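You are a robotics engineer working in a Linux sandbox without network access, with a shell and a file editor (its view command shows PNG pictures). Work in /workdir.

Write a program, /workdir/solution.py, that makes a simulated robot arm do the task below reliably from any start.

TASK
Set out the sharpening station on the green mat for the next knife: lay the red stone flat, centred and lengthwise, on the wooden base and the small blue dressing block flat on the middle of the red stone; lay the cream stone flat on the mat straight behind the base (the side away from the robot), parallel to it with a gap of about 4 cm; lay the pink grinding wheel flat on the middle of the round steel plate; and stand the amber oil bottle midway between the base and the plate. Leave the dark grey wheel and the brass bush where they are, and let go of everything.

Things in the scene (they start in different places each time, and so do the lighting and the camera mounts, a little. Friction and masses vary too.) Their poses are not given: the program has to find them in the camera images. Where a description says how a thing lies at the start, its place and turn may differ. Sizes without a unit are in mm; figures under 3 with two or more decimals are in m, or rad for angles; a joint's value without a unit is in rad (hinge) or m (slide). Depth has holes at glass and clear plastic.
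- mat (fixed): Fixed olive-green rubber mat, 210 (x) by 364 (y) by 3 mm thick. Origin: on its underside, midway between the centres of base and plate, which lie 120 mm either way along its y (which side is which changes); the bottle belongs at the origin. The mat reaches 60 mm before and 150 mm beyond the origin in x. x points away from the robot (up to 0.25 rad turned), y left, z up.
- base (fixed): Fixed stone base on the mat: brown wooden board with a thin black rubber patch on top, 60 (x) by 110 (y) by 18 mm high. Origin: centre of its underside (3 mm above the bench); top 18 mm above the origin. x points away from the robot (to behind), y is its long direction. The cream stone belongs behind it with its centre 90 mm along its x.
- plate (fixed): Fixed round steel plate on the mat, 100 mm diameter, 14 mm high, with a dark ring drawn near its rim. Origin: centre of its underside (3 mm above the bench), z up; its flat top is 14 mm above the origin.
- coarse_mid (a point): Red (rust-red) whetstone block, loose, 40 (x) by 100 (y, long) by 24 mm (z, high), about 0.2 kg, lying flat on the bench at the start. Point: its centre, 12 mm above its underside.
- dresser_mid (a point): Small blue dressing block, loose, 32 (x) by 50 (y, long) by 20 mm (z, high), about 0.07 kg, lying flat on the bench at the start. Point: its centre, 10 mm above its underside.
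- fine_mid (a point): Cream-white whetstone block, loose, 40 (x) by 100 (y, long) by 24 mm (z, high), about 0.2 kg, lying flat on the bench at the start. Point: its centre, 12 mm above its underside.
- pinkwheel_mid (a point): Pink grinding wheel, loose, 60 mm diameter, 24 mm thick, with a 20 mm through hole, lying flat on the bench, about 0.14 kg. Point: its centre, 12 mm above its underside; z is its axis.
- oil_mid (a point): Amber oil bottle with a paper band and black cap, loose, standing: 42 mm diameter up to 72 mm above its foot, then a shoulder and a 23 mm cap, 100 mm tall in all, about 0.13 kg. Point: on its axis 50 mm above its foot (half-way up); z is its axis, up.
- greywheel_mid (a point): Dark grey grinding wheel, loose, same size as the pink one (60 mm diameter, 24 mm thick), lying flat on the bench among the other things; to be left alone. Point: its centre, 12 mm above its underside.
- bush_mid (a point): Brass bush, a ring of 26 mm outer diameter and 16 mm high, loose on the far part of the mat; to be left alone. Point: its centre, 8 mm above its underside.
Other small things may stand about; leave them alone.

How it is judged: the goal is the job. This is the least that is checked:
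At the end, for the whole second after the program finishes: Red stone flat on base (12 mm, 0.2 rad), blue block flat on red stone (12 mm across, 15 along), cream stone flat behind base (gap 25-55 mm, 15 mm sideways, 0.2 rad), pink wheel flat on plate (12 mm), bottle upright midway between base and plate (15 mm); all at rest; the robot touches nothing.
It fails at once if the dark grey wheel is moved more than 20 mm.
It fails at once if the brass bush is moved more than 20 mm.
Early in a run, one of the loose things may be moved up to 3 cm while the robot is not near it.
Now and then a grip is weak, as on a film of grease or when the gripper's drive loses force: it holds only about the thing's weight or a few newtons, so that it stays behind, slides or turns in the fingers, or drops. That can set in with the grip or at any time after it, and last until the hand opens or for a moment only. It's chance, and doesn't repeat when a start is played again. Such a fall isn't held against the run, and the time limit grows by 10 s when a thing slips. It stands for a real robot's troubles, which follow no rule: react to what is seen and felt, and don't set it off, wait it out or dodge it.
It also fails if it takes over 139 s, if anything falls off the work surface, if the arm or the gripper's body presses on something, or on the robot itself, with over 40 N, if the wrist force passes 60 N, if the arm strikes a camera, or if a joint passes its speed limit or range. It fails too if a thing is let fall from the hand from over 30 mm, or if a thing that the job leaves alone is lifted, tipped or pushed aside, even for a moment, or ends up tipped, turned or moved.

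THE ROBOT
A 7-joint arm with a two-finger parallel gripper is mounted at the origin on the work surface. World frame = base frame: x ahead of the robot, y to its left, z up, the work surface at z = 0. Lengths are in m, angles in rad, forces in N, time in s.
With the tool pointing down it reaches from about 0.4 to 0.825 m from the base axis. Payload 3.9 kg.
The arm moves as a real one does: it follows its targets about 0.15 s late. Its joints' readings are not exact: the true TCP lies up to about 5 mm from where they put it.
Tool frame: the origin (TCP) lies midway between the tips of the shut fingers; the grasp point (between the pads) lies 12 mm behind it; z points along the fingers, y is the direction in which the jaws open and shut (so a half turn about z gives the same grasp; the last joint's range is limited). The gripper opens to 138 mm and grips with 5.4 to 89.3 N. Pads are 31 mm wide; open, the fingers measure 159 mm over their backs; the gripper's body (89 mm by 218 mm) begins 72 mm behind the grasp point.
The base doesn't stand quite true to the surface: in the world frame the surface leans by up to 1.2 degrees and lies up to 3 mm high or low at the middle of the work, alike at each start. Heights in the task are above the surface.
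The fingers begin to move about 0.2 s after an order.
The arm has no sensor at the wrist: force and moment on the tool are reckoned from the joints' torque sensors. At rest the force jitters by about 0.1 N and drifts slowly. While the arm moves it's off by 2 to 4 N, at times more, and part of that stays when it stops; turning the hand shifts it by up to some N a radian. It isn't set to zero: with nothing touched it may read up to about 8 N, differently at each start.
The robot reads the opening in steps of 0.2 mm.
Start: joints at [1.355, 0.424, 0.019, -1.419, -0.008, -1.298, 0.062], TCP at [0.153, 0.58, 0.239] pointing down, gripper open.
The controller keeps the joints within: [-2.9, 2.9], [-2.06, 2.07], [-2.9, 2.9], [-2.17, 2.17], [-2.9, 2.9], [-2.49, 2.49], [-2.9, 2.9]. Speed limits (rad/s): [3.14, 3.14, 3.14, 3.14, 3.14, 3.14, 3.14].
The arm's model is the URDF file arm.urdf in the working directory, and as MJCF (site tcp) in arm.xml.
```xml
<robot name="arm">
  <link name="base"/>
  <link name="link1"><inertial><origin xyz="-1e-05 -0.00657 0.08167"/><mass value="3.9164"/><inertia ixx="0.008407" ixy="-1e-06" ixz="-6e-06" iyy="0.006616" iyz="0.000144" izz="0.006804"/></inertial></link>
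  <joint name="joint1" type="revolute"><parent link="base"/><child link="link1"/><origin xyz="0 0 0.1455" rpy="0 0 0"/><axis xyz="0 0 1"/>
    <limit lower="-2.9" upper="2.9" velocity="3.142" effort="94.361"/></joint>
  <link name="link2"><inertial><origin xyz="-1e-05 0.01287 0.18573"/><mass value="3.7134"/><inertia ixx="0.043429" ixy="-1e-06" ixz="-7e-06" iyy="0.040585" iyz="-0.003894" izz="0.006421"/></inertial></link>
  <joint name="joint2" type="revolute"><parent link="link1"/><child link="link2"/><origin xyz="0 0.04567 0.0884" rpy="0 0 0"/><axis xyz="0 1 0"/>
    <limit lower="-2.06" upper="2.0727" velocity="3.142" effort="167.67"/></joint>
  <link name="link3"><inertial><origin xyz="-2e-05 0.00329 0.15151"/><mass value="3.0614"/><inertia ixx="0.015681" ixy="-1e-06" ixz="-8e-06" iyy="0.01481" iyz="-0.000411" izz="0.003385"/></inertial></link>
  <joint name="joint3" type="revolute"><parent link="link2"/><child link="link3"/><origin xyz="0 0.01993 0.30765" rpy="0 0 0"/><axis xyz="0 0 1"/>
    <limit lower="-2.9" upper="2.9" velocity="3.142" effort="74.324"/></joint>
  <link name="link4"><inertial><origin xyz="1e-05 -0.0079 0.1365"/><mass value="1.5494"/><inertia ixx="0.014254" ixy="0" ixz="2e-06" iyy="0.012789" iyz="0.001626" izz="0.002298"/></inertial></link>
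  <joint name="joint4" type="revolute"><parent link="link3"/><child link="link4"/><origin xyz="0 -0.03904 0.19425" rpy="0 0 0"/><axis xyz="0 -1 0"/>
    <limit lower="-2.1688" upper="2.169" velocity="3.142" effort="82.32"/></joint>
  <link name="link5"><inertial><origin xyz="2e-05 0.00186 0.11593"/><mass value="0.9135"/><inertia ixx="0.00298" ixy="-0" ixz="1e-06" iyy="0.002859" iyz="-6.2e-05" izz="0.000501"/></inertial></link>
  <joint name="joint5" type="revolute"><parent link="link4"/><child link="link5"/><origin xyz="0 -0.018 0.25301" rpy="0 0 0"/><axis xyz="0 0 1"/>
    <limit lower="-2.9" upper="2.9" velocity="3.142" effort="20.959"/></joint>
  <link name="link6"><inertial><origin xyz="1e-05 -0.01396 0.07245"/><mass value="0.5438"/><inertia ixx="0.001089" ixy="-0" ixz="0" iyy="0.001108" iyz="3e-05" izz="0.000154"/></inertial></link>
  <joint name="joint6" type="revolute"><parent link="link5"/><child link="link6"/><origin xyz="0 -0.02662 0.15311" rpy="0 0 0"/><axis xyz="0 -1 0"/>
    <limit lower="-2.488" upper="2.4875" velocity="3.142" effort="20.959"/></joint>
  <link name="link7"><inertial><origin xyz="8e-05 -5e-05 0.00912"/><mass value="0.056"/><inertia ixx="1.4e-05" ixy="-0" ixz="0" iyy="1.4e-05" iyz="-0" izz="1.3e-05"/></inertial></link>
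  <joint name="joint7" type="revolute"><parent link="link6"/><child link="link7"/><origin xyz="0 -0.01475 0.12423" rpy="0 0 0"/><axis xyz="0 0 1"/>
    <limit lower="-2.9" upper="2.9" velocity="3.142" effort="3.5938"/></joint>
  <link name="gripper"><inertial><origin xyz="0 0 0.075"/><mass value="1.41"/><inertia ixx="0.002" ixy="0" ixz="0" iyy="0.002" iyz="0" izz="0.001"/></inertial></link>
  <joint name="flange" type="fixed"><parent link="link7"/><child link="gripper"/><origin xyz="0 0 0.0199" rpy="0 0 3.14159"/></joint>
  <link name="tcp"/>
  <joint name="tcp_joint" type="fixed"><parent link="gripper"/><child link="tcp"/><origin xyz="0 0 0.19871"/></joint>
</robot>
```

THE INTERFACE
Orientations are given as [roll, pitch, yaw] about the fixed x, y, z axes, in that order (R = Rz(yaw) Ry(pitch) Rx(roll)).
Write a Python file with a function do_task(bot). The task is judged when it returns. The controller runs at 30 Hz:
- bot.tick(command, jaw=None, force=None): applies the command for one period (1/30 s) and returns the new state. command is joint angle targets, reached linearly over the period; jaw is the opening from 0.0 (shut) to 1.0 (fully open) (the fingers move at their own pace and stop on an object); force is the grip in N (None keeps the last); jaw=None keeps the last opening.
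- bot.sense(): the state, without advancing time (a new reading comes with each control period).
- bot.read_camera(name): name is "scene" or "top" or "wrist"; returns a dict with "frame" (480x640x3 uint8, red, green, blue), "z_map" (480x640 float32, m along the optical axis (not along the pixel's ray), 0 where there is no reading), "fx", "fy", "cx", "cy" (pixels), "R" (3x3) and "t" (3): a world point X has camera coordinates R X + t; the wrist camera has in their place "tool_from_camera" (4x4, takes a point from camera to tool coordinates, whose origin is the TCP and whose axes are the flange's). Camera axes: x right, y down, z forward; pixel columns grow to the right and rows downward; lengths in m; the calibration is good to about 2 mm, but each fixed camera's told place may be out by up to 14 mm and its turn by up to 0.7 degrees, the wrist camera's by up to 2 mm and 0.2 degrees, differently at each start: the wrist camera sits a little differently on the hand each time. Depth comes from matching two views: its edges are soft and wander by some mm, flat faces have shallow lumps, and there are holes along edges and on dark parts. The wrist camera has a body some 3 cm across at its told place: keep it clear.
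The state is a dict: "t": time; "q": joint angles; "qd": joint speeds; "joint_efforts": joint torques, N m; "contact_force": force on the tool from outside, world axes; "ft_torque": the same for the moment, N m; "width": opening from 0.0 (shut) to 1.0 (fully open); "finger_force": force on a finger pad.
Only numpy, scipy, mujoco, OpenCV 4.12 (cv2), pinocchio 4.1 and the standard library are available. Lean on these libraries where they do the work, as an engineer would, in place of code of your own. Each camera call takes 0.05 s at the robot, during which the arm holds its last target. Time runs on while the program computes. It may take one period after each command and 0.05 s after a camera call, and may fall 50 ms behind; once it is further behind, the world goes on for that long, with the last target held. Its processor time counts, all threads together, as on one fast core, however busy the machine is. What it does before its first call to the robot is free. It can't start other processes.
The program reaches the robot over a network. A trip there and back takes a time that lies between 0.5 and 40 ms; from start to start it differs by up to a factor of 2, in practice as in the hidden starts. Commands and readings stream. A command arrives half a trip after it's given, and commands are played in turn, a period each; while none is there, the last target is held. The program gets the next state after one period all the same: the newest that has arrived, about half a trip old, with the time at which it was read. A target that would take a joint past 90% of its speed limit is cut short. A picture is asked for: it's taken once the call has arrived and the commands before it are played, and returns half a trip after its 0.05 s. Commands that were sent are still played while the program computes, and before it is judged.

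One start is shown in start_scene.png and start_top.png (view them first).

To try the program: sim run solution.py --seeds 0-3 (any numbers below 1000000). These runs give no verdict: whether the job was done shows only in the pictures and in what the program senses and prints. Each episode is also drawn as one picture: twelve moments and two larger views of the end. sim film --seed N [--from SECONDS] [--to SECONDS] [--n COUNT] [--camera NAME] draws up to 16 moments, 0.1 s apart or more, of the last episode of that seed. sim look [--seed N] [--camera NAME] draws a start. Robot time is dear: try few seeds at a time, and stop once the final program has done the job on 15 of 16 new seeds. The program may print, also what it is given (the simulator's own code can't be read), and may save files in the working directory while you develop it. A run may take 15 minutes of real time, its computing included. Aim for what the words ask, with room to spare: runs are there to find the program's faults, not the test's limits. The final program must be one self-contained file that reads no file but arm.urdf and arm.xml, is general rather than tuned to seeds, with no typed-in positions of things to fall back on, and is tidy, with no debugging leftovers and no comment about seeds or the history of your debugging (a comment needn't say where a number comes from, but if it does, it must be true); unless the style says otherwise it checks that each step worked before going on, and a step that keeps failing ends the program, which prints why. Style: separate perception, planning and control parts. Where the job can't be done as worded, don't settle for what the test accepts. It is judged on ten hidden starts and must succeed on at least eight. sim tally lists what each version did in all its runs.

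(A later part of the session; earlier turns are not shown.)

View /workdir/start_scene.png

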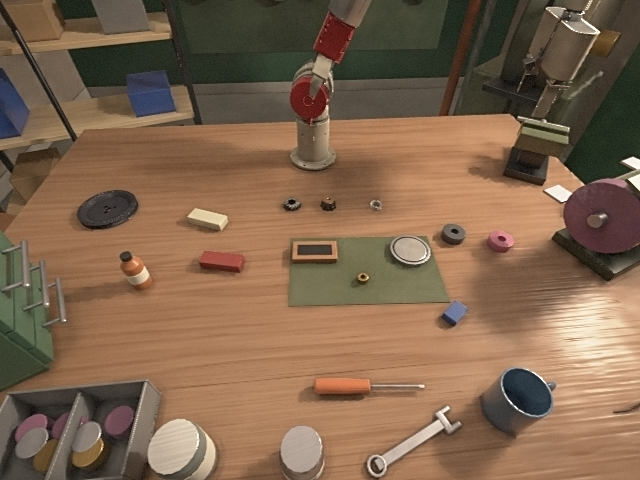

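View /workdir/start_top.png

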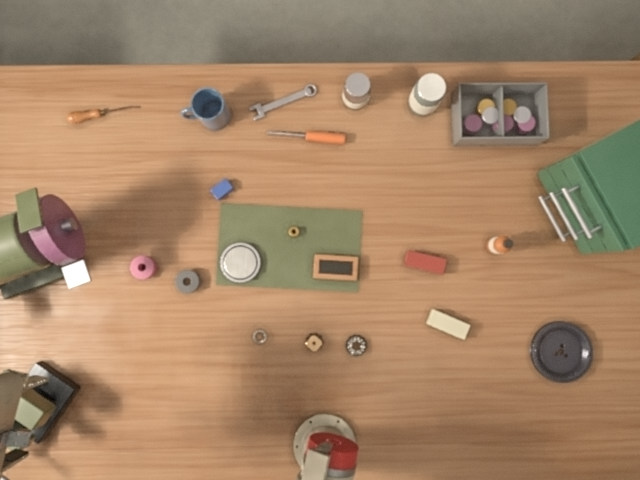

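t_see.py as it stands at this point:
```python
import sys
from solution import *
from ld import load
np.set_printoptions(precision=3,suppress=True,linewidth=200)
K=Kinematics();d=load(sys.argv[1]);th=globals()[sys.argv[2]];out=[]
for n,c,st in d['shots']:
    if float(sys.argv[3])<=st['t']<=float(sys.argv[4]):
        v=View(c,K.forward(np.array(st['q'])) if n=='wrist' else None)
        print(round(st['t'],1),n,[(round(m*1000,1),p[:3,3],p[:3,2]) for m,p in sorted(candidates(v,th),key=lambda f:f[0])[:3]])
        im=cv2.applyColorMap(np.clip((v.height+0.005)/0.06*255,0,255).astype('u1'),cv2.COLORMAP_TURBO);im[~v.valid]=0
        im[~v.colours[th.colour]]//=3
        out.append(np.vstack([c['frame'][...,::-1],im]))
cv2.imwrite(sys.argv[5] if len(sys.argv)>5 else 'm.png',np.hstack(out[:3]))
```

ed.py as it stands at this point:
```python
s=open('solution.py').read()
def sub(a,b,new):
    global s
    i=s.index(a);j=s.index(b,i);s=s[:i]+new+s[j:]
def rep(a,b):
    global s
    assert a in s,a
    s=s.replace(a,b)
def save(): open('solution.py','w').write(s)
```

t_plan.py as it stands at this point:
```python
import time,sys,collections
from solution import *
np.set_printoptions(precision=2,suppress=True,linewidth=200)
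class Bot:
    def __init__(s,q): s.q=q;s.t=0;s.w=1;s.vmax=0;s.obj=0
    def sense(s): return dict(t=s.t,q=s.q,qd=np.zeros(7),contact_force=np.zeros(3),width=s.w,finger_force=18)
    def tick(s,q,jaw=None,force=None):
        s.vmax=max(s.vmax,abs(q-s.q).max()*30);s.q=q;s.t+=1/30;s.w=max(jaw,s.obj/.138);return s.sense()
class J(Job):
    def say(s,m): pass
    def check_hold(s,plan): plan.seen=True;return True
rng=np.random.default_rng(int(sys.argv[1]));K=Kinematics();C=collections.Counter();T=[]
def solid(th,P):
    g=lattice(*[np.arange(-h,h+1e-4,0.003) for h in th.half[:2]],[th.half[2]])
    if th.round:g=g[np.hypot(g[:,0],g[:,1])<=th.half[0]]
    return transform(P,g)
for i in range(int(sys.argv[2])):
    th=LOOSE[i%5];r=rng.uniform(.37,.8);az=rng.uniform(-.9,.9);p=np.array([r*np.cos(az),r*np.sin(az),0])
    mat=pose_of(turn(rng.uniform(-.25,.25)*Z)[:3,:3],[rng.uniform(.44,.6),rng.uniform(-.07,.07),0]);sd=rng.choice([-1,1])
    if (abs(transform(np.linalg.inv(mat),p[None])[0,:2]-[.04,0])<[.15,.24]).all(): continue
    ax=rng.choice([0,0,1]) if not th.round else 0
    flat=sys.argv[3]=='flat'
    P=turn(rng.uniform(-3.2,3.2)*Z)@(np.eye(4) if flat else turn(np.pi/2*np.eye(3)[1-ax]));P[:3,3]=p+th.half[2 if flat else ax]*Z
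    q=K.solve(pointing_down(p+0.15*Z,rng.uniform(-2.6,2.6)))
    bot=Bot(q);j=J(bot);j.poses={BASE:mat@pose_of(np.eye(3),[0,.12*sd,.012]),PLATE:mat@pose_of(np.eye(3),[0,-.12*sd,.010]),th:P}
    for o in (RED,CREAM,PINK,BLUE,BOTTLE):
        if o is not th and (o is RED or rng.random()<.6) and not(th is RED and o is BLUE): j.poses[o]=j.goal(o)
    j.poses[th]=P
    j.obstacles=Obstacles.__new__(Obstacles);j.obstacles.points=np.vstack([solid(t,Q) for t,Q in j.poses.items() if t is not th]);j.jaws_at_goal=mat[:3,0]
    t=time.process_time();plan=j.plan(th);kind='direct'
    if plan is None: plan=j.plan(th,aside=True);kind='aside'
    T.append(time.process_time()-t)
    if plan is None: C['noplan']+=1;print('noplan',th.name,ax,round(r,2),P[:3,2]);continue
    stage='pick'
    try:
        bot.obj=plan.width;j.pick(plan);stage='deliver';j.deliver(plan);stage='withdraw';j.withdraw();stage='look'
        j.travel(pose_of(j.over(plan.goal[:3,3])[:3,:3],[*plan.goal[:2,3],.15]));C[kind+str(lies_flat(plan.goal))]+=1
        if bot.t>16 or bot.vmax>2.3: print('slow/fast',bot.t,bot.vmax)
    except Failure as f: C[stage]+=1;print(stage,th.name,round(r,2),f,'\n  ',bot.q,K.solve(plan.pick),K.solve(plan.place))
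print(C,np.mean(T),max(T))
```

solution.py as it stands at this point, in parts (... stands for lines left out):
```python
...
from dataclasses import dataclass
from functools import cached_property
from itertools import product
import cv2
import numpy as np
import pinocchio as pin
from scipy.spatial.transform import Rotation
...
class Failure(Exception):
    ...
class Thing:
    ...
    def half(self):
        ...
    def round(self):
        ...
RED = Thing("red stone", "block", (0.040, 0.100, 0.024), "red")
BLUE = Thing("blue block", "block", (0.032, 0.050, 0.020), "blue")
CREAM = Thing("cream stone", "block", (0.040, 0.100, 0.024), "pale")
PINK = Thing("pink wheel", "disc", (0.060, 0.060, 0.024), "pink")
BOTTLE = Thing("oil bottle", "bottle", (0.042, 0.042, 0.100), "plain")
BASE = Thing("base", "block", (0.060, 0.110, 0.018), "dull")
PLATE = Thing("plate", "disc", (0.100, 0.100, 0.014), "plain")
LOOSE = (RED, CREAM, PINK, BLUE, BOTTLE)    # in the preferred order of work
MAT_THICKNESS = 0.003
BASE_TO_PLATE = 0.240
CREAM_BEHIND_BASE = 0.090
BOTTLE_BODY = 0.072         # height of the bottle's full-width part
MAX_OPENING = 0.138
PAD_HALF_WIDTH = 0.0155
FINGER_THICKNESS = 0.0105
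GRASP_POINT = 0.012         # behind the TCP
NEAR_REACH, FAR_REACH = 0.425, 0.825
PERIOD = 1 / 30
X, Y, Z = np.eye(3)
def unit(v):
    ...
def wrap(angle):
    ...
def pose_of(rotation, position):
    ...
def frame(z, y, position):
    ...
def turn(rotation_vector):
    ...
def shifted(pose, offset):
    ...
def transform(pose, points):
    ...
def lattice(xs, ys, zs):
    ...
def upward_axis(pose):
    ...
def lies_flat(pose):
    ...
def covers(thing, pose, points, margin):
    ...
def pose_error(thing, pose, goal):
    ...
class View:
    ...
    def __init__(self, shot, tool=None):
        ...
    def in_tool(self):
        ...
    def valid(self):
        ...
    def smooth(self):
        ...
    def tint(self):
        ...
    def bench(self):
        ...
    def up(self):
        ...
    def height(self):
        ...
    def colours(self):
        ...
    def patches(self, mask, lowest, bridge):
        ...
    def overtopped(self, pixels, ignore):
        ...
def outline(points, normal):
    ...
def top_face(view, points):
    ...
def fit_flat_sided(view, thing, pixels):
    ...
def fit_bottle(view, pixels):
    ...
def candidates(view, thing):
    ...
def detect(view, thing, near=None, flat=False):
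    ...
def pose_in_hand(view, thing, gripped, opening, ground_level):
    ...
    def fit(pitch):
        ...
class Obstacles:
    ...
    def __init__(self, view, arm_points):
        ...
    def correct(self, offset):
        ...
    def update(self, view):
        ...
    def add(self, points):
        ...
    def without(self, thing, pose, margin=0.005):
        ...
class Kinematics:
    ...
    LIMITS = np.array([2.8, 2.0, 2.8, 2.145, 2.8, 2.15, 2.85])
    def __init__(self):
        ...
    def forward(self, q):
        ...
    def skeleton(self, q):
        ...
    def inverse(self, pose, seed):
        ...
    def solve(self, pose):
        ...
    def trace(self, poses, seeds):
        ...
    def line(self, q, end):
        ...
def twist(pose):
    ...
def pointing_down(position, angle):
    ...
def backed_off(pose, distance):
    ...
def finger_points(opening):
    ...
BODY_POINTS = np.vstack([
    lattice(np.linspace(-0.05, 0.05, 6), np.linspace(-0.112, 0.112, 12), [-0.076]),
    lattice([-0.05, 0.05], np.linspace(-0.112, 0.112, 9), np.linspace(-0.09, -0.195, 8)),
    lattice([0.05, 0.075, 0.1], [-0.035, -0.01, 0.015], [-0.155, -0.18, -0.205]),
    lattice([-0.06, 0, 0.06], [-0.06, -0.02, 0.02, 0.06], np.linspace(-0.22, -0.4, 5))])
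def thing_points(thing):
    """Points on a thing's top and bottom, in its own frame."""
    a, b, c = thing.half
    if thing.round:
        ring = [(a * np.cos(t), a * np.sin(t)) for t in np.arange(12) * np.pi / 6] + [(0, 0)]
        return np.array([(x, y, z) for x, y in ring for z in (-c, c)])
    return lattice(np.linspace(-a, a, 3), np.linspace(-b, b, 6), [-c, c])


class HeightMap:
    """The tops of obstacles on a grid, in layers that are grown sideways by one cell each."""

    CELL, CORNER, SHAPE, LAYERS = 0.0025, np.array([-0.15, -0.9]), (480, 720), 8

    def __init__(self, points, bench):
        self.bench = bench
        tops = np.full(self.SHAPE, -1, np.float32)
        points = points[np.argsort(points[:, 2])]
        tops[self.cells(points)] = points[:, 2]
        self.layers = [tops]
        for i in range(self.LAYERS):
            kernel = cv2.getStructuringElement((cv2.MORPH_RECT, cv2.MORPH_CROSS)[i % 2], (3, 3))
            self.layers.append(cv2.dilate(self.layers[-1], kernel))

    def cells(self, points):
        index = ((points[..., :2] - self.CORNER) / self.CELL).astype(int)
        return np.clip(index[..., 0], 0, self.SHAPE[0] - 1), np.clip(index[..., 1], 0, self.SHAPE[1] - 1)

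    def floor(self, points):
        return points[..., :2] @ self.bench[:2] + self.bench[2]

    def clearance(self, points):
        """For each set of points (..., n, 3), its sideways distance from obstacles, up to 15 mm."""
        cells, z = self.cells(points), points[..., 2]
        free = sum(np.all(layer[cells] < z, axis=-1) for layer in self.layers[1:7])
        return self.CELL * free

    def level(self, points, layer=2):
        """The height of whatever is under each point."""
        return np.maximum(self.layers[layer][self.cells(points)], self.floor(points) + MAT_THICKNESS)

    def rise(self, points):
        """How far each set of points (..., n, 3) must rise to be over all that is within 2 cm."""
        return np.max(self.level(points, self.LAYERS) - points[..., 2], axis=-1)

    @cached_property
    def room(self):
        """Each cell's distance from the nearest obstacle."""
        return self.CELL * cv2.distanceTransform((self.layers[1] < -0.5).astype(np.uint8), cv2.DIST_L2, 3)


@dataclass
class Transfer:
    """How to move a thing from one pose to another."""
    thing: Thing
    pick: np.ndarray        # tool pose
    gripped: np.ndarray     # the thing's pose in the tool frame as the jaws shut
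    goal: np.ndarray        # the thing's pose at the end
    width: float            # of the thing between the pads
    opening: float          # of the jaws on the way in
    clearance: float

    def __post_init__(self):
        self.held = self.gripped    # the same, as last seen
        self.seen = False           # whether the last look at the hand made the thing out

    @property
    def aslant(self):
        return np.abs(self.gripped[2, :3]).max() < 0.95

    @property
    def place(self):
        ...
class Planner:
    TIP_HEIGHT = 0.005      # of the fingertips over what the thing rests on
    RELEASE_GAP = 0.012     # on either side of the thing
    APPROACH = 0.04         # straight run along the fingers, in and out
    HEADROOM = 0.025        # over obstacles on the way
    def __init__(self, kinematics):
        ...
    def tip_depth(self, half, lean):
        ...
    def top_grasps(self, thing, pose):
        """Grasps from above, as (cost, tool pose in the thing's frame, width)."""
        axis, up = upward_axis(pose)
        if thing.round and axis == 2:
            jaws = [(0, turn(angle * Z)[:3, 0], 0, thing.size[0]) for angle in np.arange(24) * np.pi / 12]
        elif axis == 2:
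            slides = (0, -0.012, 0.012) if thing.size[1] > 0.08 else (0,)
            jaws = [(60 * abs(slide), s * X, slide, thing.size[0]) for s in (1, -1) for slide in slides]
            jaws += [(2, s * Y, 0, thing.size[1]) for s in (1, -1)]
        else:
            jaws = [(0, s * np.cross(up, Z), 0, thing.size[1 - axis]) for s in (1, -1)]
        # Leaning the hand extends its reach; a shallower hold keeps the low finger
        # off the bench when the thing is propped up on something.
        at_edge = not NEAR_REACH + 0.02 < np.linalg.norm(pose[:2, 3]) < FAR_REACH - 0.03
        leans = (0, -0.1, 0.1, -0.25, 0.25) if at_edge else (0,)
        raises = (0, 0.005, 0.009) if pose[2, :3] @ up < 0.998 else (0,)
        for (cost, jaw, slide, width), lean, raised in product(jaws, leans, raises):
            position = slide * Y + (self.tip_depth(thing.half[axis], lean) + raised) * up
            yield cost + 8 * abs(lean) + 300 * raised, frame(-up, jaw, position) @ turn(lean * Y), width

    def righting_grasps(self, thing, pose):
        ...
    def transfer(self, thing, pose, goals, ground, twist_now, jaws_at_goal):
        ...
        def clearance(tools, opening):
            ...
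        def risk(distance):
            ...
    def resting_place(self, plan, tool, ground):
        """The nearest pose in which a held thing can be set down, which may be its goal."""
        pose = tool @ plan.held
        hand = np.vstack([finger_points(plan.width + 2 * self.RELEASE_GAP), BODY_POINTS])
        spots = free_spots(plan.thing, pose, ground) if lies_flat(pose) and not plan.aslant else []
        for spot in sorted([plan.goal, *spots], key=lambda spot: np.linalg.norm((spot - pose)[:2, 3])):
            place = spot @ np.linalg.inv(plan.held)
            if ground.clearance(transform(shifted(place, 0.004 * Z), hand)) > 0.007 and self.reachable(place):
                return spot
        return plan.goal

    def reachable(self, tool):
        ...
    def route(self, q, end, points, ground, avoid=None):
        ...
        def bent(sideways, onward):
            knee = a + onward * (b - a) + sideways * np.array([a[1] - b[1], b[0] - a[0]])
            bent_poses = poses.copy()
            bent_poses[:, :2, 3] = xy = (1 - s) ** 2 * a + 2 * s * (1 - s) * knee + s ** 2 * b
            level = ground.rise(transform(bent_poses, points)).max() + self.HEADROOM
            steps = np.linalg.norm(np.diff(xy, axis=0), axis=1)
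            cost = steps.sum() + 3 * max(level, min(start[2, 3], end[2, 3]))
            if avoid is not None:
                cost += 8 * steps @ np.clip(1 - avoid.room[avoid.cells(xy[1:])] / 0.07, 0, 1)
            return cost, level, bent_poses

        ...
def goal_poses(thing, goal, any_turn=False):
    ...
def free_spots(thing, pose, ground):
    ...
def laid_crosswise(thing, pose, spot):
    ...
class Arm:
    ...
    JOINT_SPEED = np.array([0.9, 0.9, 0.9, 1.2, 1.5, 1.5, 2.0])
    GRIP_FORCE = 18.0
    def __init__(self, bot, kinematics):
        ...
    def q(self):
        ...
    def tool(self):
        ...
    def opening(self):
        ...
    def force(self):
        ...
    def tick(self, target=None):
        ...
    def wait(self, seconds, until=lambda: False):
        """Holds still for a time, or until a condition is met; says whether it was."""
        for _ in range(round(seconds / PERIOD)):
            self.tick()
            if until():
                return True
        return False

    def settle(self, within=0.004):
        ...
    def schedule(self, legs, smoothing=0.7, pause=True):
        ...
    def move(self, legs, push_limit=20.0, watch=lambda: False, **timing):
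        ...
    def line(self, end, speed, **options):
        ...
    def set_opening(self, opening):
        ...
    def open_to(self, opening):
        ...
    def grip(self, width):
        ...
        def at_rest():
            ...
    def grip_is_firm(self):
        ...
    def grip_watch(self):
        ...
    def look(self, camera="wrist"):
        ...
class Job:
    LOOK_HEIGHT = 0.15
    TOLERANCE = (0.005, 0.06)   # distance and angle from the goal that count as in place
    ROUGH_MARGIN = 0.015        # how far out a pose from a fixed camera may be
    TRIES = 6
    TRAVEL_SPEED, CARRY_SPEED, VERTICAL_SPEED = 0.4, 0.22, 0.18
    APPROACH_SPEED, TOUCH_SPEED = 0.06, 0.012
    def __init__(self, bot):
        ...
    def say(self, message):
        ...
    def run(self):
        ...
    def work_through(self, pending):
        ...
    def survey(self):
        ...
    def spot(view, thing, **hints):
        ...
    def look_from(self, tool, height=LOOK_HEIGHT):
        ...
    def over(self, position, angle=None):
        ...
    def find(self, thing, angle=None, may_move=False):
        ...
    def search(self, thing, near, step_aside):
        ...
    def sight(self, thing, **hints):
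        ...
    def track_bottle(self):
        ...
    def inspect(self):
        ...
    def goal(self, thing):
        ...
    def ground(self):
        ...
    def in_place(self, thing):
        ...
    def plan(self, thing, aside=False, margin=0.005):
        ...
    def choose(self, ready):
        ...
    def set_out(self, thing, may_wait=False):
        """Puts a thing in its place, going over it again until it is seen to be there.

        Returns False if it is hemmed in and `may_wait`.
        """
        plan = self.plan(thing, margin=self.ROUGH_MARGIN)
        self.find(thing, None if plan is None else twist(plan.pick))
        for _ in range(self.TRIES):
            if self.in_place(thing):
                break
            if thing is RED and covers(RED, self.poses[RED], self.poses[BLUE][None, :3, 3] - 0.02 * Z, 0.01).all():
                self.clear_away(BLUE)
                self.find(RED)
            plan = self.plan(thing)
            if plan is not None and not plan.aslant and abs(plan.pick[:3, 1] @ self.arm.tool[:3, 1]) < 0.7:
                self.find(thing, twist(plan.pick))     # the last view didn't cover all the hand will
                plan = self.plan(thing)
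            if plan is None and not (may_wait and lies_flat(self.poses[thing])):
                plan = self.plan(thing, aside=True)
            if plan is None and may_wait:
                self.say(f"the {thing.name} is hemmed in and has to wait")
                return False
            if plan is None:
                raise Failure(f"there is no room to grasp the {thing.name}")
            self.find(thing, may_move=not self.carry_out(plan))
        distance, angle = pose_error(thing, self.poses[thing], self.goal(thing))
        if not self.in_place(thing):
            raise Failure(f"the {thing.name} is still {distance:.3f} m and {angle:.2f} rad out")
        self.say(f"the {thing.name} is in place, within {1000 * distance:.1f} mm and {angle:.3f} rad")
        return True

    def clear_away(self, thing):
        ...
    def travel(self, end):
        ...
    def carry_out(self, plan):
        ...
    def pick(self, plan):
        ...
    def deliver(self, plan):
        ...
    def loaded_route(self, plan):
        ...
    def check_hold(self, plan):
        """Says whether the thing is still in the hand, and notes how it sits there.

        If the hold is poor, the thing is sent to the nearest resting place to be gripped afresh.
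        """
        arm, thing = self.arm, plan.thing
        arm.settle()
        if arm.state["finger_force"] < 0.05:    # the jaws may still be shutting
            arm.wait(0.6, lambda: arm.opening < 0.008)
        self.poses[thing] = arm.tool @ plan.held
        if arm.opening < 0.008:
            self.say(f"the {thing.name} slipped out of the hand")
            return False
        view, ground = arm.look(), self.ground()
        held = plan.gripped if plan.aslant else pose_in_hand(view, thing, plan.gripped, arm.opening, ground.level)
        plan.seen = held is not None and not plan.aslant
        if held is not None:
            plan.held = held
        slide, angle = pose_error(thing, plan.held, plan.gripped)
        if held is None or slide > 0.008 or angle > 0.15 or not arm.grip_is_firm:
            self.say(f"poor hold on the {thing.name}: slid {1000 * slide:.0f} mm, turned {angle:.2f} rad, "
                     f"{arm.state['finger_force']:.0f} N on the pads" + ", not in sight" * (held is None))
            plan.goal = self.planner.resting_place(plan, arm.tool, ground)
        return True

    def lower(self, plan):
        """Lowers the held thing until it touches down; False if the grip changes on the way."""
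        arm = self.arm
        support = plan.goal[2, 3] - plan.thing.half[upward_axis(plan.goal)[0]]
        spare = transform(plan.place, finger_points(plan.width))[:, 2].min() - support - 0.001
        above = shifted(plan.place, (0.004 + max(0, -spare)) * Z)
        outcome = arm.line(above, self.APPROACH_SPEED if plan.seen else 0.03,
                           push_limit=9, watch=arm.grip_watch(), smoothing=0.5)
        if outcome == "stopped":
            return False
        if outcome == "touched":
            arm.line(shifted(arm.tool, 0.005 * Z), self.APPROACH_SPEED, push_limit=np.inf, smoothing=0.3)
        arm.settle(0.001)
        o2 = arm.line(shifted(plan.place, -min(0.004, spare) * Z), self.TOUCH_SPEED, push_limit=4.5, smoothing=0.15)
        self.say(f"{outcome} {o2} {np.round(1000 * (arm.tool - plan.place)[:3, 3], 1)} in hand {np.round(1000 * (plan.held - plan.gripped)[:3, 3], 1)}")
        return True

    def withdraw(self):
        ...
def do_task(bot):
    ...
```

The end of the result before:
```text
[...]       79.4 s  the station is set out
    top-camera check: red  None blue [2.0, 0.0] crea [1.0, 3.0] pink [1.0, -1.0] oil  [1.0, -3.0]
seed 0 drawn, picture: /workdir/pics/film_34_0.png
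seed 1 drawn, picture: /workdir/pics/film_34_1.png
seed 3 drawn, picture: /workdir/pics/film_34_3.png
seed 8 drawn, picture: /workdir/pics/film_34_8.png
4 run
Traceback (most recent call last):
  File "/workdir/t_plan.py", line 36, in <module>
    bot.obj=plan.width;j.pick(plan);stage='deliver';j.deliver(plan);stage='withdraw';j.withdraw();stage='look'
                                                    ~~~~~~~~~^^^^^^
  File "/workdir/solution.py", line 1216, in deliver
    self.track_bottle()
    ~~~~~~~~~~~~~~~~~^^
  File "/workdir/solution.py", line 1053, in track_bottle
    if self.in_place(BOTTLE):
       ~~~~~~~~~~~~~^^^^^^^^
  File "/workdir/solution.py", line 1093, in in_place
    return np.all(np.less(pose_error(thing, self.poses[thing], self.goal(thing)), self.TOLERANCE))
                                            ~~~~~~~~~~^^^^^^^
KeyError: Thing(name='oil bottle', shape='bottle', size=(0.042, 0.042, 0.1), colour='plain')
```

```bash
cd /workdir; python t_see.py 7 BOTTLE 91 95; wc -l solution.py; grep -n "^def \|^class \|    def " solution.py | awk -F'[ (:]+' '{print $3}' | sort | uniq -d
```

View /workdir/m.png

```text
92.7 wrist [(np.float64(2.7), array([0.517, 0.087, 0.022]), array([ 0.525,  0.851, -0.013]))]
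93.9 wrist [(np.float64(1.3), array([0.518, 0.088, 0.022]), array([ 0.561,  0.827, -0.02 ]))]
1300 solution.py
__init__
clearance
line
```

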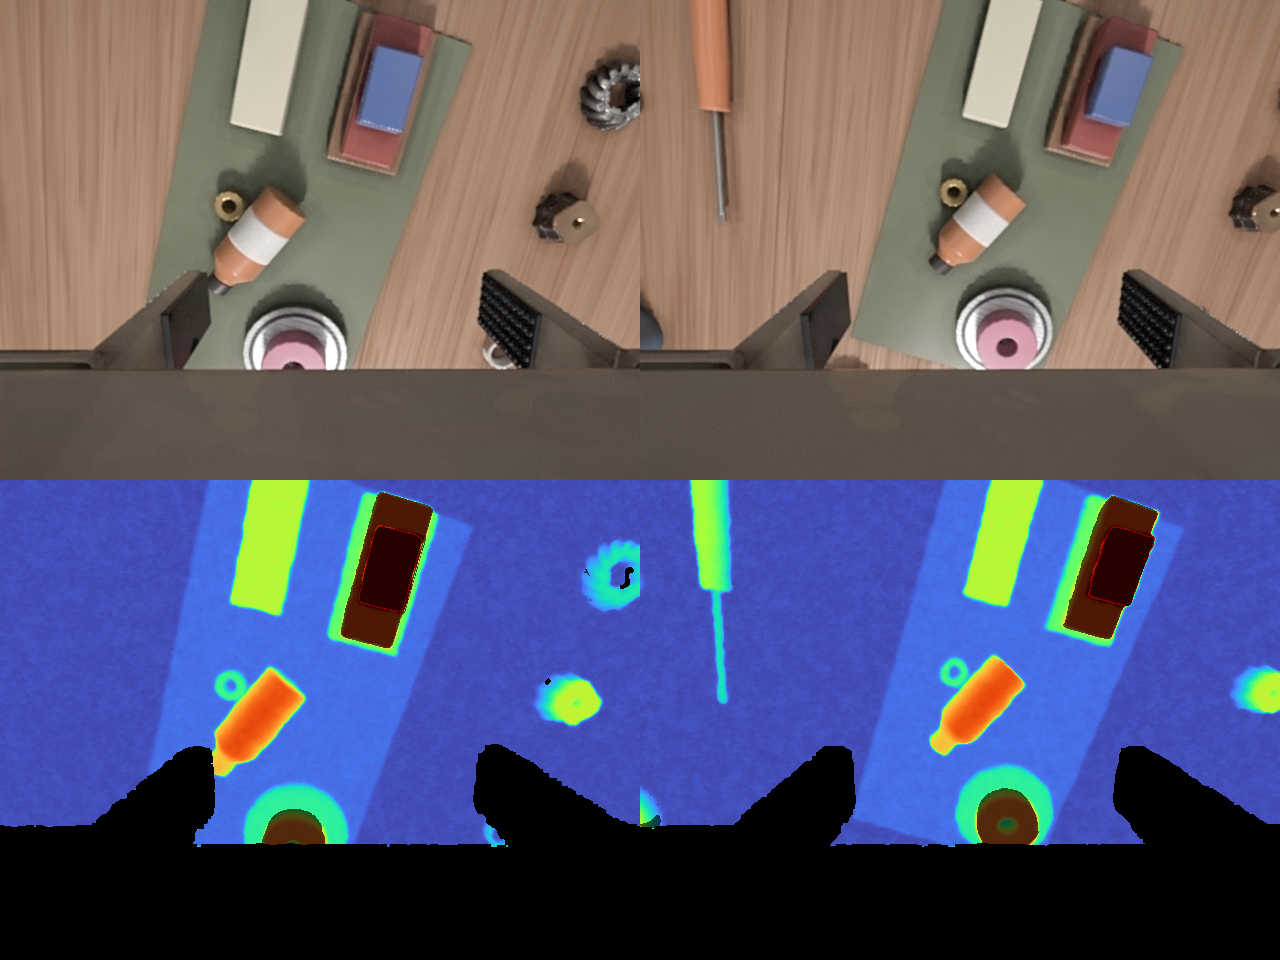

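```bash
cd /workdir; python - <<'E'
from ed import *
rep('''            jaws = [(0, s * np.cross(up, Z), 0, thing.size[1 - axis]) for s in (1, -1)]
''','''            jaws = [(0, s * np.cross(up, Z), 0, thing.size[1 - axis]) for s in (1, -1)]
            jaws += [(1, s * Z, 0, thing.size[2]) for s in (1, -1)]
''')
rep('''    @property
    def aslant(self):
        return np.abs(self.gripped[2, :3]).max() < 0.95
''','''    @property
    def squarely_held(self):
        """Whether the thing shows the wrist camera a flat top, by which to judge the hold."""
        end_on = self.thing.round and abs(self.gripped[1, 2]) > 0.9
        return np.abs(self.gripped[2, :3]).max() > 0.95 and not end_on
''')
rep("lies_flat(pose) and not plan.aslant","lies_flat(pose) and plan.squarely_held")
rep("plan is not None and not plan.aslant and","plan is not None and lies_flat(self.poses[thing]) and")
rep('''        held = plan.gripped if plan.aslant else pose_in_hand(view, thing, plan.gripped, arm.opening, ground.level)
        plan.seen = held is not None and not plan.aslant
''','''        held = plan.gripped
        if plan.squarely_held:
            held = pose_in_hand(view, thing, plan.gripped, arm.opening, ground.level)
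        plan.seen = plan.squarely_held and held is not None
''')
rep("cost = steps.sum() + 3 * max(","cost = steps.sum() + 5 * max(")
rep('''        o2 = arm.line(''','''        arm.line(''')
sub('''        self.say(f"{outcome} {o2}''',"        return True","")
save()
E
sed -i 's/    def say(s,m): pass/    def say(s,m): pass\n    def track_bottle(s): pass/' t_plan.py; python t_plan.py 1 300 tipped | tail; sed -n 1,480p solution.py
```

```bash
cd /workdir; sed -n 480,930p solution.py
```

```bash
cd /workdir; sed -n '930,$p' solution.py
```

```text
noplan oil bottle 0 0.37 [-0.37 -0.93  0.  ]
noplan pink wheel 0 0.41 [ 0.81 -0.59  0.  ]
noplan red stone 0 0.47 [-0.99  0.16  0.  ]
noplan oil bottle 0 0.46 [-0.95  0.3   0.  ]
noplan blue block 0 0.78 [-1.   -0.01  0.  ]
noplan pink wheel 0 0.37 [-0.57 -0.82  0.  ]
slow/fast 16.333333333333304 2.000000000000013
slow/fast 16.43333333333331 1.4865870714230212
slow/fast 16.199999999999964 2.000000000000006
Counter({'directTrue': 139, 'asideTrue': 41, 'asideFalse': 20, 'noplan': 8}) 0.03989967158653835 0.11077128799999869
"""Sets out the sharpening station on the green mat.

Perception  turns pictures into poses of things and a map of obstacles.
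Planning    chooses grasps and routes that keep clear of that map.
Control     plays the motions, watching the wrist force and the grip.
Job         orders the steps, checks each one and repeats it if need be.

Poses are 4x4 matrices in the world frame; units are m, rad, N and s. A thing's
frame lies at its centre, with y along its length and z up when it lies flat.
"""
from dataclasses import dataclass
from functools import cached_property
from itertools import product

import cv2
import numpy as np
import pinocchio as pin
from scipy.spatial.transform import Rotation

cv2.setNumThreads(1)


class Failure(Exception):
    """The job can't go on; the message says why."""


@dataclass(frozen=True)
class Thing:
    name: str
    shape: str      # "block", "disc" or "bottle"
    size: tuple     # along its own x, y and z
    colour: str

    @property
    def half(self):
        return np.array(self.size) / 2

    @property
    def round(self):
        return self.shape != "block"


RED = Thing("red stone", "block", (0.040, 0.100, 0.024), "red")
BLUE = Thing("blue block", "block", (0.032, 0.050, 0.020), "blue")
CREAM = Thing("cream stone", "block", (0.040, 0.100, 0.024), "pale")
PINK = Thing("pink wheel", "disc", (0.060, 0.060, 0.024), "pink")
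BOTTLE = Thing("oil bottle", "bottle", (0.042, 0.042, 0.100), "plain")
BASE = Thing("base", "block", (0.060, 0.110, 0.018), "dull")
PLATE = Thing("plate", "disc", (0.100, 0.100, 0.014), "plain")
LOOSE = (RED, CREAM, PINK, BLUE, BOTTLE)    # in the preferred order of work

MAT_THICKNESS = 0.003
BASE_TO_PLATE = 0.240
CREAM_BEHIND_BASE = 0.090
BOTTLE_BODY = 0.072         # height of the bottle's full-width part

MAX_OPENING = 0.138
PAD_HALF_WIDTH = 0.0155
FINGER_THICKNESS = 0.0105
GRASP_POINT = 0.012         # behind the TCP
NEAR_REACH, FAR_REACH = 0.425, 0.825
PERIOD = 1 / 30

X, Y, Z = np.eye(3)


# ------------------------------------------------------------------ geometry

def unit(v):
    return v / np.linalg.norm(v)


def wrap(angle):
    return (angle + np.pi) % (2 * np.pi) - np.pi


def pose_of(rotation, position):
    pose = np.eye(4)
    pose[:3, :3], pose[:3, 3] = rotation, position
    return pose


def frame(z, y, position):
    """The pose with the given z axis and its y axis as near to `y` as can be."""
    z = unit(z)
    x = unit(np.cross(y, z))
    return pose_of(np.column_stack([x, np.cross(z, x), z]), position)


def turn(rotation_vector):
    return pose_of(Rotation.from_rotvec(rotation_vector).as_matrix(), 0)


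def shifted(pose, offset):
    """`pose` moved by `offset` in world axes."""
    return pose_of(pose[:3, :3], pose[:3, 3] + offset)


def transform(pose, points):
    """Points (n, 3) carried by a pose (4, 4) or by a stack of poses (m, 4, 4)."""
    return points @ np.swapaxes(pose[..., :3, :3], -1, -2) + pose[..., None, :3, 3]


def lattice(xs, ys, zs):
    return np.array(list(product(xs, ys, zs)))


def upward_axis(pose):
    """Which of a thing's own axes is nearest to the vertical, and its upward end."""
    axis = np.argmax(np.abs(pose[2, :3]))
    return axis, np.eye(3)[axis] * np.sign(pose[2, axis])


def lies_flat(pose):
    return upward_axis(pose)[0] == 2


def covers(thing, pose, points, margin):
    """Which points lie within `margin` of the thing's bounding box or cylinder."""
    local = np.abs(transform(np.linalg.inv(pose), points))
    inside = np.all(local < thing.half + margin, axis=1)
    if thing.round:
        inside &= np.hypot(local[:, 0], local[:, 1]) < thing.half[0] + margin
    return inside


def pose_error(thing, pose, goal):
    """Distance and angle between two poses of a thing, allowing for its symmetry."""
    relative = np.linalg.inv(goal) @ pose
    upright = relative[2, 2] if thing is BOTTLE else abs(relative[2, 2])
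    aligned = upright if thing.round else min(upright, abs(relative[1, 1]))
    return np.linalg.norm(relative[:3, 3]), np.arccos(np.clip(aligned, -1, 1))


# ---------------------------------------------------------------- perception

class View:
    """One picture as world points, heights above the bench and colour classes."""

    def __init__(self, shot, tool=None):
        self.shot, self.tool, self.close = shot, tool, tool is not None
        if self.close:
            self.camera = tool @ shot["tool_from_camera"]
        else:
            self.camera = np.linalg.inv(pose_of(shot["R"], shot["t"]))
        self.depth = cv2.medianBlur(np.asarray(shot["z_map"], np.float32), 5)
        rows, cols = self.depth.shape
        right = ((np.arange(cols) - shot["cx"]) / shot["fx"]).astype(np.float32)
        down = ((np.arange(rows) - shot["cy"]) / shot["fy"]).astype(np.float32)
        self.local = cv2.merge([self.depth * right, self.depth * down[:, None], self.depth])
        self.points = cv2.transform(self.local, self.camera[:3])

    @cached_property
    def in_tool(self):
        return cv2.transform(self.local, np.asarray(self.shot["tool_from_camera"])[:3])

    @cached_property
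    def valid(self):
        """Pixels that have a depth and don't show the gripper."""
        valid = self.depth > 0
        if self.close:
            x, y, z = cv2.split(self.in_tool)
            hand = valid & (z < 0.02) & (np.abs(x) < 0.055) & (np.abs(y) < 0.12)
            valid &= cv2.dilate(hand.astype(np.uint8), np.ones((7, 7))) == 0
        return valid

    @cached_property
    def smooth(self):
        """Pixels away from jumps in depth, where readings hang in mid-air."""
        jump = cv2.morphologyEx(self.depth, cv2.MORPH_GRADIENT, np.ones((3, 3)))
        return jump < (0.007 if self.close else 0.025)

    @cached_property
    def tint(self):
        """log(red / green), log(blue / green) and log(green) for each pixel."""
        picture = cv2.blur(np.asarray(self.shot["frame"], np.float32) + 1, (3, 3))
        red, green, blue = cv2.split(cv2.log(picture))
        return red - green, blue - green, green

    @cached_property
    def bench(self):
        """The bench as the plane z = bench @ (x, y, 1)."""
        sparse = np.s_[::6, ::6]
        points = self.points[sparse].astype(float)
        low = self.valid[sparse] & (np.abs(points[..., 2]) < 0.05)
        if low.sum() < 100:
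            raise Failure("the bench is not in view")
        on_mat = self.tint[0][sparse][low] < 0.04
        z = points[low][:, 2] - MAT_THICKNESS * on_mat
        basis = np.c_[points[low][:, :2], np.ones(len(z))]
        plane = np.array([0, 0, np.median(z)])
        for band in (0.02, 0.01, 0.005, 0.003, 0.002):
            near = np.abs(z - basis @ plane) < band
            plane = np.linalg.lstsq(basis[near], z[near], rcond=None)[0]
        return plane

    @property
    def up(self):
        return unit(np.array([-self.bench[0], -self.bench[1], 1]))

    @cached_property
    def height(self):
        a, b, c = self.bench
        return cv2.transform(self.points, np.array([[-a, -b, 1, -c]]))

    @cached_property
    def colours(self):
        """Masks by colour. Hues are reckoned from the bench's, which takes out the lighting."""
        red, blue, green = self.tint
        wood = (self.valid & (np.abs(self.height) < 0.005) & (red > 0.08))[::6, ::6]
        wood_red, wood_blue, wood_green = (np.median(c[::6, ::6][wood]) for c in self.tint)
        strength, hue = cv2.cartToPolar(red, blue, angleInDegrees=True)
        hue = (hue - np.float32(np.degrees(np.arctan2(wood_blue, wood_red)) % 360 - 360 - 60)) % 360 - 60
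        strength /= np.hypot(wood_red, wood_blue)
        masks = {"red": (hue > 18) & (hue <= 47) & (strength > 0.6),
                 "pink": (hue > 47) & (hue < 100) & (strength > 0.45),
                 "blue": (hue > 130) & (hue < 220) & (strength > 0.35),
                 "amber": (np.abs(hue) <= 18) & (strength > 1.15)}
        masks["plain"] = ~(masks["red"] | masks["pink"] | masks["blue"])
        masks["pale"] = masks["plain"] & (red < 0.6 * wood_red) & (green > wood_green - 0.3)
        masks["dull"] = masks["plain"] & ~masks["pale"]
        return masks

    def patches(self, mask, lowest, bridge):
        """Pixel indices of each connected patch of `mask` that is above `lowest` and in reach.

        Pixels of `bridge` join the parts of a patch without belonging to it.
        """
        raised = self.valid & (self.height > lowest) & (self.height < 0.14)
        joined = cv2.morphologyEx((raised & (mask | bridge)).astype(np.uint8),
                                  cv2.MORPH_OPEN, np.ones((3, 3)))
        count, labels, stats, _ = cv2.connectedComponentsWithStats(joined, connectivity=4)
        fewest = 150 if self.close else 25
        for label in range(1, count):
            left, top, width, tall, area = stats[label]
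            if area < fewest:
                continue
            window = np.s_[top:top + tall, left:left + width]
            rows, cols = np.nonzero((labels[window] == label) & mask[window])
            pixels = rows + top, cols + left
            if len(rows) >= fewest:
                distance = np.linalg.norm(self.points[pixels][:, :2].mean(axis=0))
                if 0.3 < distance < FAR_REACH:
                    yield pixels

    def overtopped(self, pixels, ignore):
        """The share of a patch's border that is at least as high as it: large for a part of something bigger."""
        patch = np.zeros(self.depth.shape, np.uint8)
        patch[pixels] = 1
        inner, outer = (cv2.dilate(patch, np.ones((n, n))) for n in ((7, 13) if self.close else (5, 9)))
        border = (outer > inner) & self.valid & ~ignore
        return np.mean(self.height[border] > np.median(self.height[pixels]) - 0.005) if border.any() else 1


def outline(points, normal):
    """Centre, long direction, length and width of the points' outline, seen along `normal`."""
    plane = frame(normal, Y, points.mean(axis=0))
    hull = cv2.convexHull(transform(np.linalg.inv(plane), points)[:, :2].astype(np.float32))
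    centre, sides, degrees = cv2.minAreaRect(hull)
    angle = np.radians(degrees) + (np.pi / 2 if sides[1] > sides[0] else 0)
    direction = plane[:3, :3] @ [np.cos(angle), np.sin(angle), 0]
    return (plane @ [*centre, 0, 1])[:3], direction, max(sides), min(sides)


def top_face(view, points):
    """Points and normal of the largest face that looks upward."""
    level = points @ view.up
    band = 0.0025 if view.close else 0.009
    face, normal = np.abs(level - np.percentile(level, 65)) < band, view.up
    if view.close:
        rng = np.random.default_rng(0)
        a, b, c = points[rng.integers(len(points), size=(3, 60))]
        normals = np.cross(b - a, c - a)
        normals /= np.linalg.norm(normals, axis=1, keepdims=True) + 1e-12
        near = np.abs(points @ normals.T - np.sum(a * normals, axis=1)) < band
        votes = near.sum(axis=0) * (np.abs(normals[:, 2]) > 0.7)
        if votes.max() > 1.1 * face.sum():
            face = near[:, votes.argmax()]
        if face.sum() > 10:
            fitted = np.linalg.eigh(np.cov(points[face].T))[1][:, 0]
            if abs(fitted @ normal) < np.cos(0.05):
                normal = fitted * np.sign(fitted[2])
    return points[face], normal


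def fit_flat_sided(view, thing, pixels):
    """Ways in which a block or disc may explain a patch, as (misfit, pose)."""
    points = view.points[pixels].astype(float)
    face, normal = top_face(view, points)
    if len(face) < 10:
        return
    centre, direction, length, width = outline(face, normal)
    top = np.percentile(view.height[pixels], 90)
    rests = [(1, 0, 2)] if thing.round else [(1, 0, 2), (1, 2, 0), (0, 2, 1)]
    for long, short, tall in rests:
        misfit = abs(length - thing.size[long]) + abs(width - thing.size[short])
        misfit += max(thing.size[tall] - top, 0.15 * (top - thing.size[tall]))
        rotation = np.zeros((3, 3))
        rotation[:, long], rotation[:, tall] = direction, normal
        rotation[:, short] = np.cross(rotation[:, (short + 1) % 3], rotation[:, (short + 2) % 3])
        yield misfit + 0.003 * (tall != 2), pose_of(rotation, centre - normal * thing.half[tall])
    if thing is PINK and top > 0.05:    # standing on its rim
        crown = points[view.height[pixels] > top - 0.018]
        centre, direction, length, width = outline(crown, view.up)
        centre[2] = np.percentile(crown[:, 2], 97) - thing.half[0]
        misfit = abs(length - 0.055) + abs(width - thing.size[2])
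        yield misfit, frame(np.cross(direction, view.up), view.up, centre)


def fit_bottle(view, pixels):
    """Ways in which the bottle, standing or lying, may explain a patch, as (misfit, pose)."""
    if view.colours["amber"][pixels].mean() < 0.08:
        return
    points, heights = view.points[pixels].astype(float), view.height[pixels]
    top = np.percentile(heights, 97)
    radius, _, half_height = BOTTLE.half
    if top > 0.08:
        shoulders = points[heights > top - 0.04]
        centre, _, length, _ = outline(shoulders, view.up)
        cap = points[heights > top - 0.003]
        if view.close:
            centre, _, _, _ = outline(cap, view.up)
        centre[2] = np.median(cap[:, 2])
        misfit = abs(length - 2 * radius) + 0.5 * abs(top - 2 * half_height)
        yield misfit, frame(view.up, Y, centre - view.up * half_height)
        return
    # Lying: the highest strip is the body's ridge, and the dark cap is beyond one end of it.
    ridge = points[heights > top - 0.009]
    centre, axis, length, width = outline(ridge, view.up)
    along = (ridge - centre) @ axis
    crest = np.abs((ridge - centre) @ np.cross(axis, view.up)) < 0.005
    if crest.sum() < 5:
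        return
    slope, crest_z = np.polyfit(along[crest], ridge[crest, 2], 1)
    axis = unit(np.r_[axis[:2], slope])
    centre[2] = crest_z - radius
    nearby = view.valid & (np.linalg.norm(view.points - centre.astype(np.float32), axis=2) < 0.075)
    nearby &= view.height > 0.012
    cap_points = [np.sum(np.linalg.norm(view.points[nearby] - (centre + s * axis * (length / 2 + 0.014)
                                                               + 0.010 * view.up), axis=1) < 0.009)
                  for s in (1, -1)]
    axis = axis * (1 if cap_points[0] >= cap_points[1] else -1)
    misfit = max(0, abs(length - BOTTLE_BODY - 0.004) - 0.004) + max(0, abs(width - 0.032) - 0.005)
    yield misfit, frame(axis, view.up, centre + axis * (half_height - length / 2))


def candidates(view, thing):
    """Every pose that a thing may have in a view, as (misfit, pose)."""
    rider = view.colours["blue"] & (thing is RED)   # the blue block may lie on the red stone
    rider = cv2.dilate(rider.astype(np.uint8), np.ones((11, 11) if view.close else (5, 5))) > 0
    for pixels in view.patches(view.colours[thing.colour], 0.031 if thing is BOTTLE else 0.010, rider):
        fits = fit_bottle(view, pixels) if thing is BOTTLE else fit_flat_sided(view, thing, pixels)
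        crowding = view.overtopped(pixels, rider)
        yield from ((misfit + 0.04 * crowding, pose) for misfit, pose in fits)


def detect(view, thing, near=None, flat=False):
    """The pose of a thing in a view, or None if it isn't seen whole.

    With `near`, it is sought around that point only. With `flat`, it is known not to have tipped over.
    """
    fits = []
    for misfit, pose in candidates(view, thing):
        distance = 0 if near is None else np.linalg.norm(pose[:2, 3] - near[:2])
        allowed = 0.016 if view.close or not lies_flat(pose) else 0.028
        if misfit < allowed and distance < 0.45 and (lies_flat(pose) or not flat):
            fits.append((misfit + 0.02 * distance, pose))
    return min(fits, key=lambda fit: fit[0], default=(None, None))[1]


def pose_in_hand(view, thing, gripped, opening, ground_level):
    """A held thing's pose in the tool frame, or None if it can't be made out.

    From its pose when `gripped` it may have slid down the pads and turned about the jaws'
    axis. Both show in its profile in the tool's x-z plane, whose top and near side are fitted.
    `ground_level` gives the height of whatever is under a point.
    """
    axis, _ = upward_axis(gripped)
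    level = turn(-np.arctan(gripped[0, axis] / gripped[2, axis]) * Y)   # takes out the hand's lean
    gripped = level @ gripped
    reach = np.abs(gripped[:3, :3]) @ thing.half
    x, y, z = cv2.split(cv2.transform(view.in_tool, level[:3]))
    seen = (view.depth > 0) & view.smooth & (np.abs(y) < np.clip(opening / 2 - 0.009, 0.006, 0.012))
    seen &= (np.abs(x - gripped[0, 3]) < reach[0] + 0.015) & (z < gripped[2, 3] + reach[2] + 0.02)
    seen &= view.in_tool[..., 2] > -0.072   # not the gripper's body
    seen[seen] = view.points[seen][:, 2] > ground_level(view.points[seen]) + 0.009
    cells, counts = np.unique(np.round(np.c_[x[seen], z[seen]] / 0.001), axis=0, return_counts=True)
    profile = cells[counts >= 2] * 0.001
    if len(profile) < 15:
        return None

    def fit(pitch):
        along = profile @ [[np.cos(pitch), -np.sin(pitch)], [-np.sin(pitch), -np.cos(pitch)]]
        gaps = along.max(axis=0) - along
        return np.sum(np.clip(1 - gaps.min(axis=1) / 0.003, 0, 1)), pitch, along[:, 1].max() - 0.0005

    score, pitch, top = max(fit(pitch) for pitch in np.radians(np.arange(-40, 40.1, 0.5)))
    if score < 10:
        return None
    if abs(pitch) < 0.06:   # no more than soft depth edges can fake
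        return level.T @ shifted(gripped, (reach[2] - top - gripped[2, 3]) * Z)
    swing = turn(pitch * Y)[:3, :3]
    pivot, up = -GRASP_POINT * Z, -swing[:, 2]
    centre = pivot + swing[:, 0] * gripped[0, 3] + up * (top - reach[2] - up @ pivot)
    return level.T @ pose_of(swing @ gripped[:3, :3], centre)


class Obstacles:
    """Points on everything that stands above the bench, kept up to date by wrist views."""

    def __init__(self, view, arm_points):
        points = view.points[view.valid & view.smooth & (view.height > 0.010)].astype(float)
        points[:, 2] -= np.c_[points[:, :2], np.ones(len(points))] @ view.bench
        for point in arm_points:
            points = points[np.linalg.norm(points - point, axis=1) > 0.15]
        self.points, self.rough = points, len(points)    # the first `rough` are the fixed camera's

    def correct(self, offset):
        """Shifts what is left of the fixed camera's points, once its error is known."""
        self.points[:self.rough] += offset

    def update(self, view):
        """Replaces the points that a view sees, or sees through, with what it shows."""
        x, y, z = transform(np.linalg.inv(view.camera), self.points).T
        ahead = np.maximum(z, 1e-3)
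        cols = np.round(x / ahead * view.shot["fx"] + view.shot["cx"]).astype(int)
        rows = np.round(y / ahead * view.shot["fy"] + view.shot["cy"]).astype(int)
        seen = (z > 0.05) & (rows >= 0) & (cols >= 0)
        seen &= (rows < view.depth.shape[0]) & (cols < view.depth.shape[1])
        seen[seen] = view.depth[rows[seen], cols[seen]] > z[seen] - 0.015
        fresh = (view.valid & view.smooth & (view.height > 0.008))[::2, ::2]
        self.rough -= seen[:self.rough].sum()
        self.points = np.vstack([self.points[~seen], view.points[::2, ::2][fresh]])

    def add(self, points):
        self.points = np.vstack([self.points, points])

    def without(self, thing, pose, margin=0.005):
        return self.points[~covers(thing, pose, self.points, margin)]


# ------------------------------------------------------------------ planning

class Kinematics:
    """Forward and inverse kinematics of the TCP."""

    LIMITS = np.array([2.8, 2.0, 2.8, 2.145, 2.8, 2.15, 2.85])

    def __init__(self):
        self.model = pin.buildModelFromUrdf("arm.urdf")
        self.data = self.model.createData()
        self.tcp = self.model.getFrameId("tcp")

    def forward(self, q):
        pin.framesForwardKinematics(self.model, self.data, q)
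        return self.data.oMf[self.tcp].homogeneous.copy()

    def skeleton(self, q):
        """Points along the arm from its foot to the TCP."""
        tip = self.forward(q)[:3, 3]
        joints = [placement.translation.copy() for placement in self.data.oMi] + [tip]
        return np.vstack([np.linspace(a, b, 5) for a, b in zip(joints, joints[1:])])

    def inverse(self, pose, seed):
        """Joint angles near `seed` that reach `pose` with joint 3 as in the seed, or None."""
        q = seed.copy()
        for _ in range(40):
            now = self.forward(q)
            error = np.r_[pose[:3, 3] - now[:3, 3], pin.log3(pose[:3, :3] @ now[:3, :3].T), seed[2] - q[2]]
            if np.abs(error).max() < 1e-4:
                return q if np.all(np.abs(q) < self.LIMITS) else None
            jacobian = np.vstack([pin.computeFrameJacobian(self.model, self.data, q, self.tcp,
                                                           pin.LOCAL_WORLD_ALIGNED), np.eye(7)[2]])
            step = np.linalg.solve(jacobian.T @ jacobian + 1e-5 * np.eye(7), jacobian.T @ error)
            q += step * min(1, 0.4 / np.abs(step).max())
        return None

    def solve(self, pose):
        """Elbow-up joint angles for a pose, or None."""
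        bearing = np.arctan2(pose[1, 3], pose[0, 3])
```

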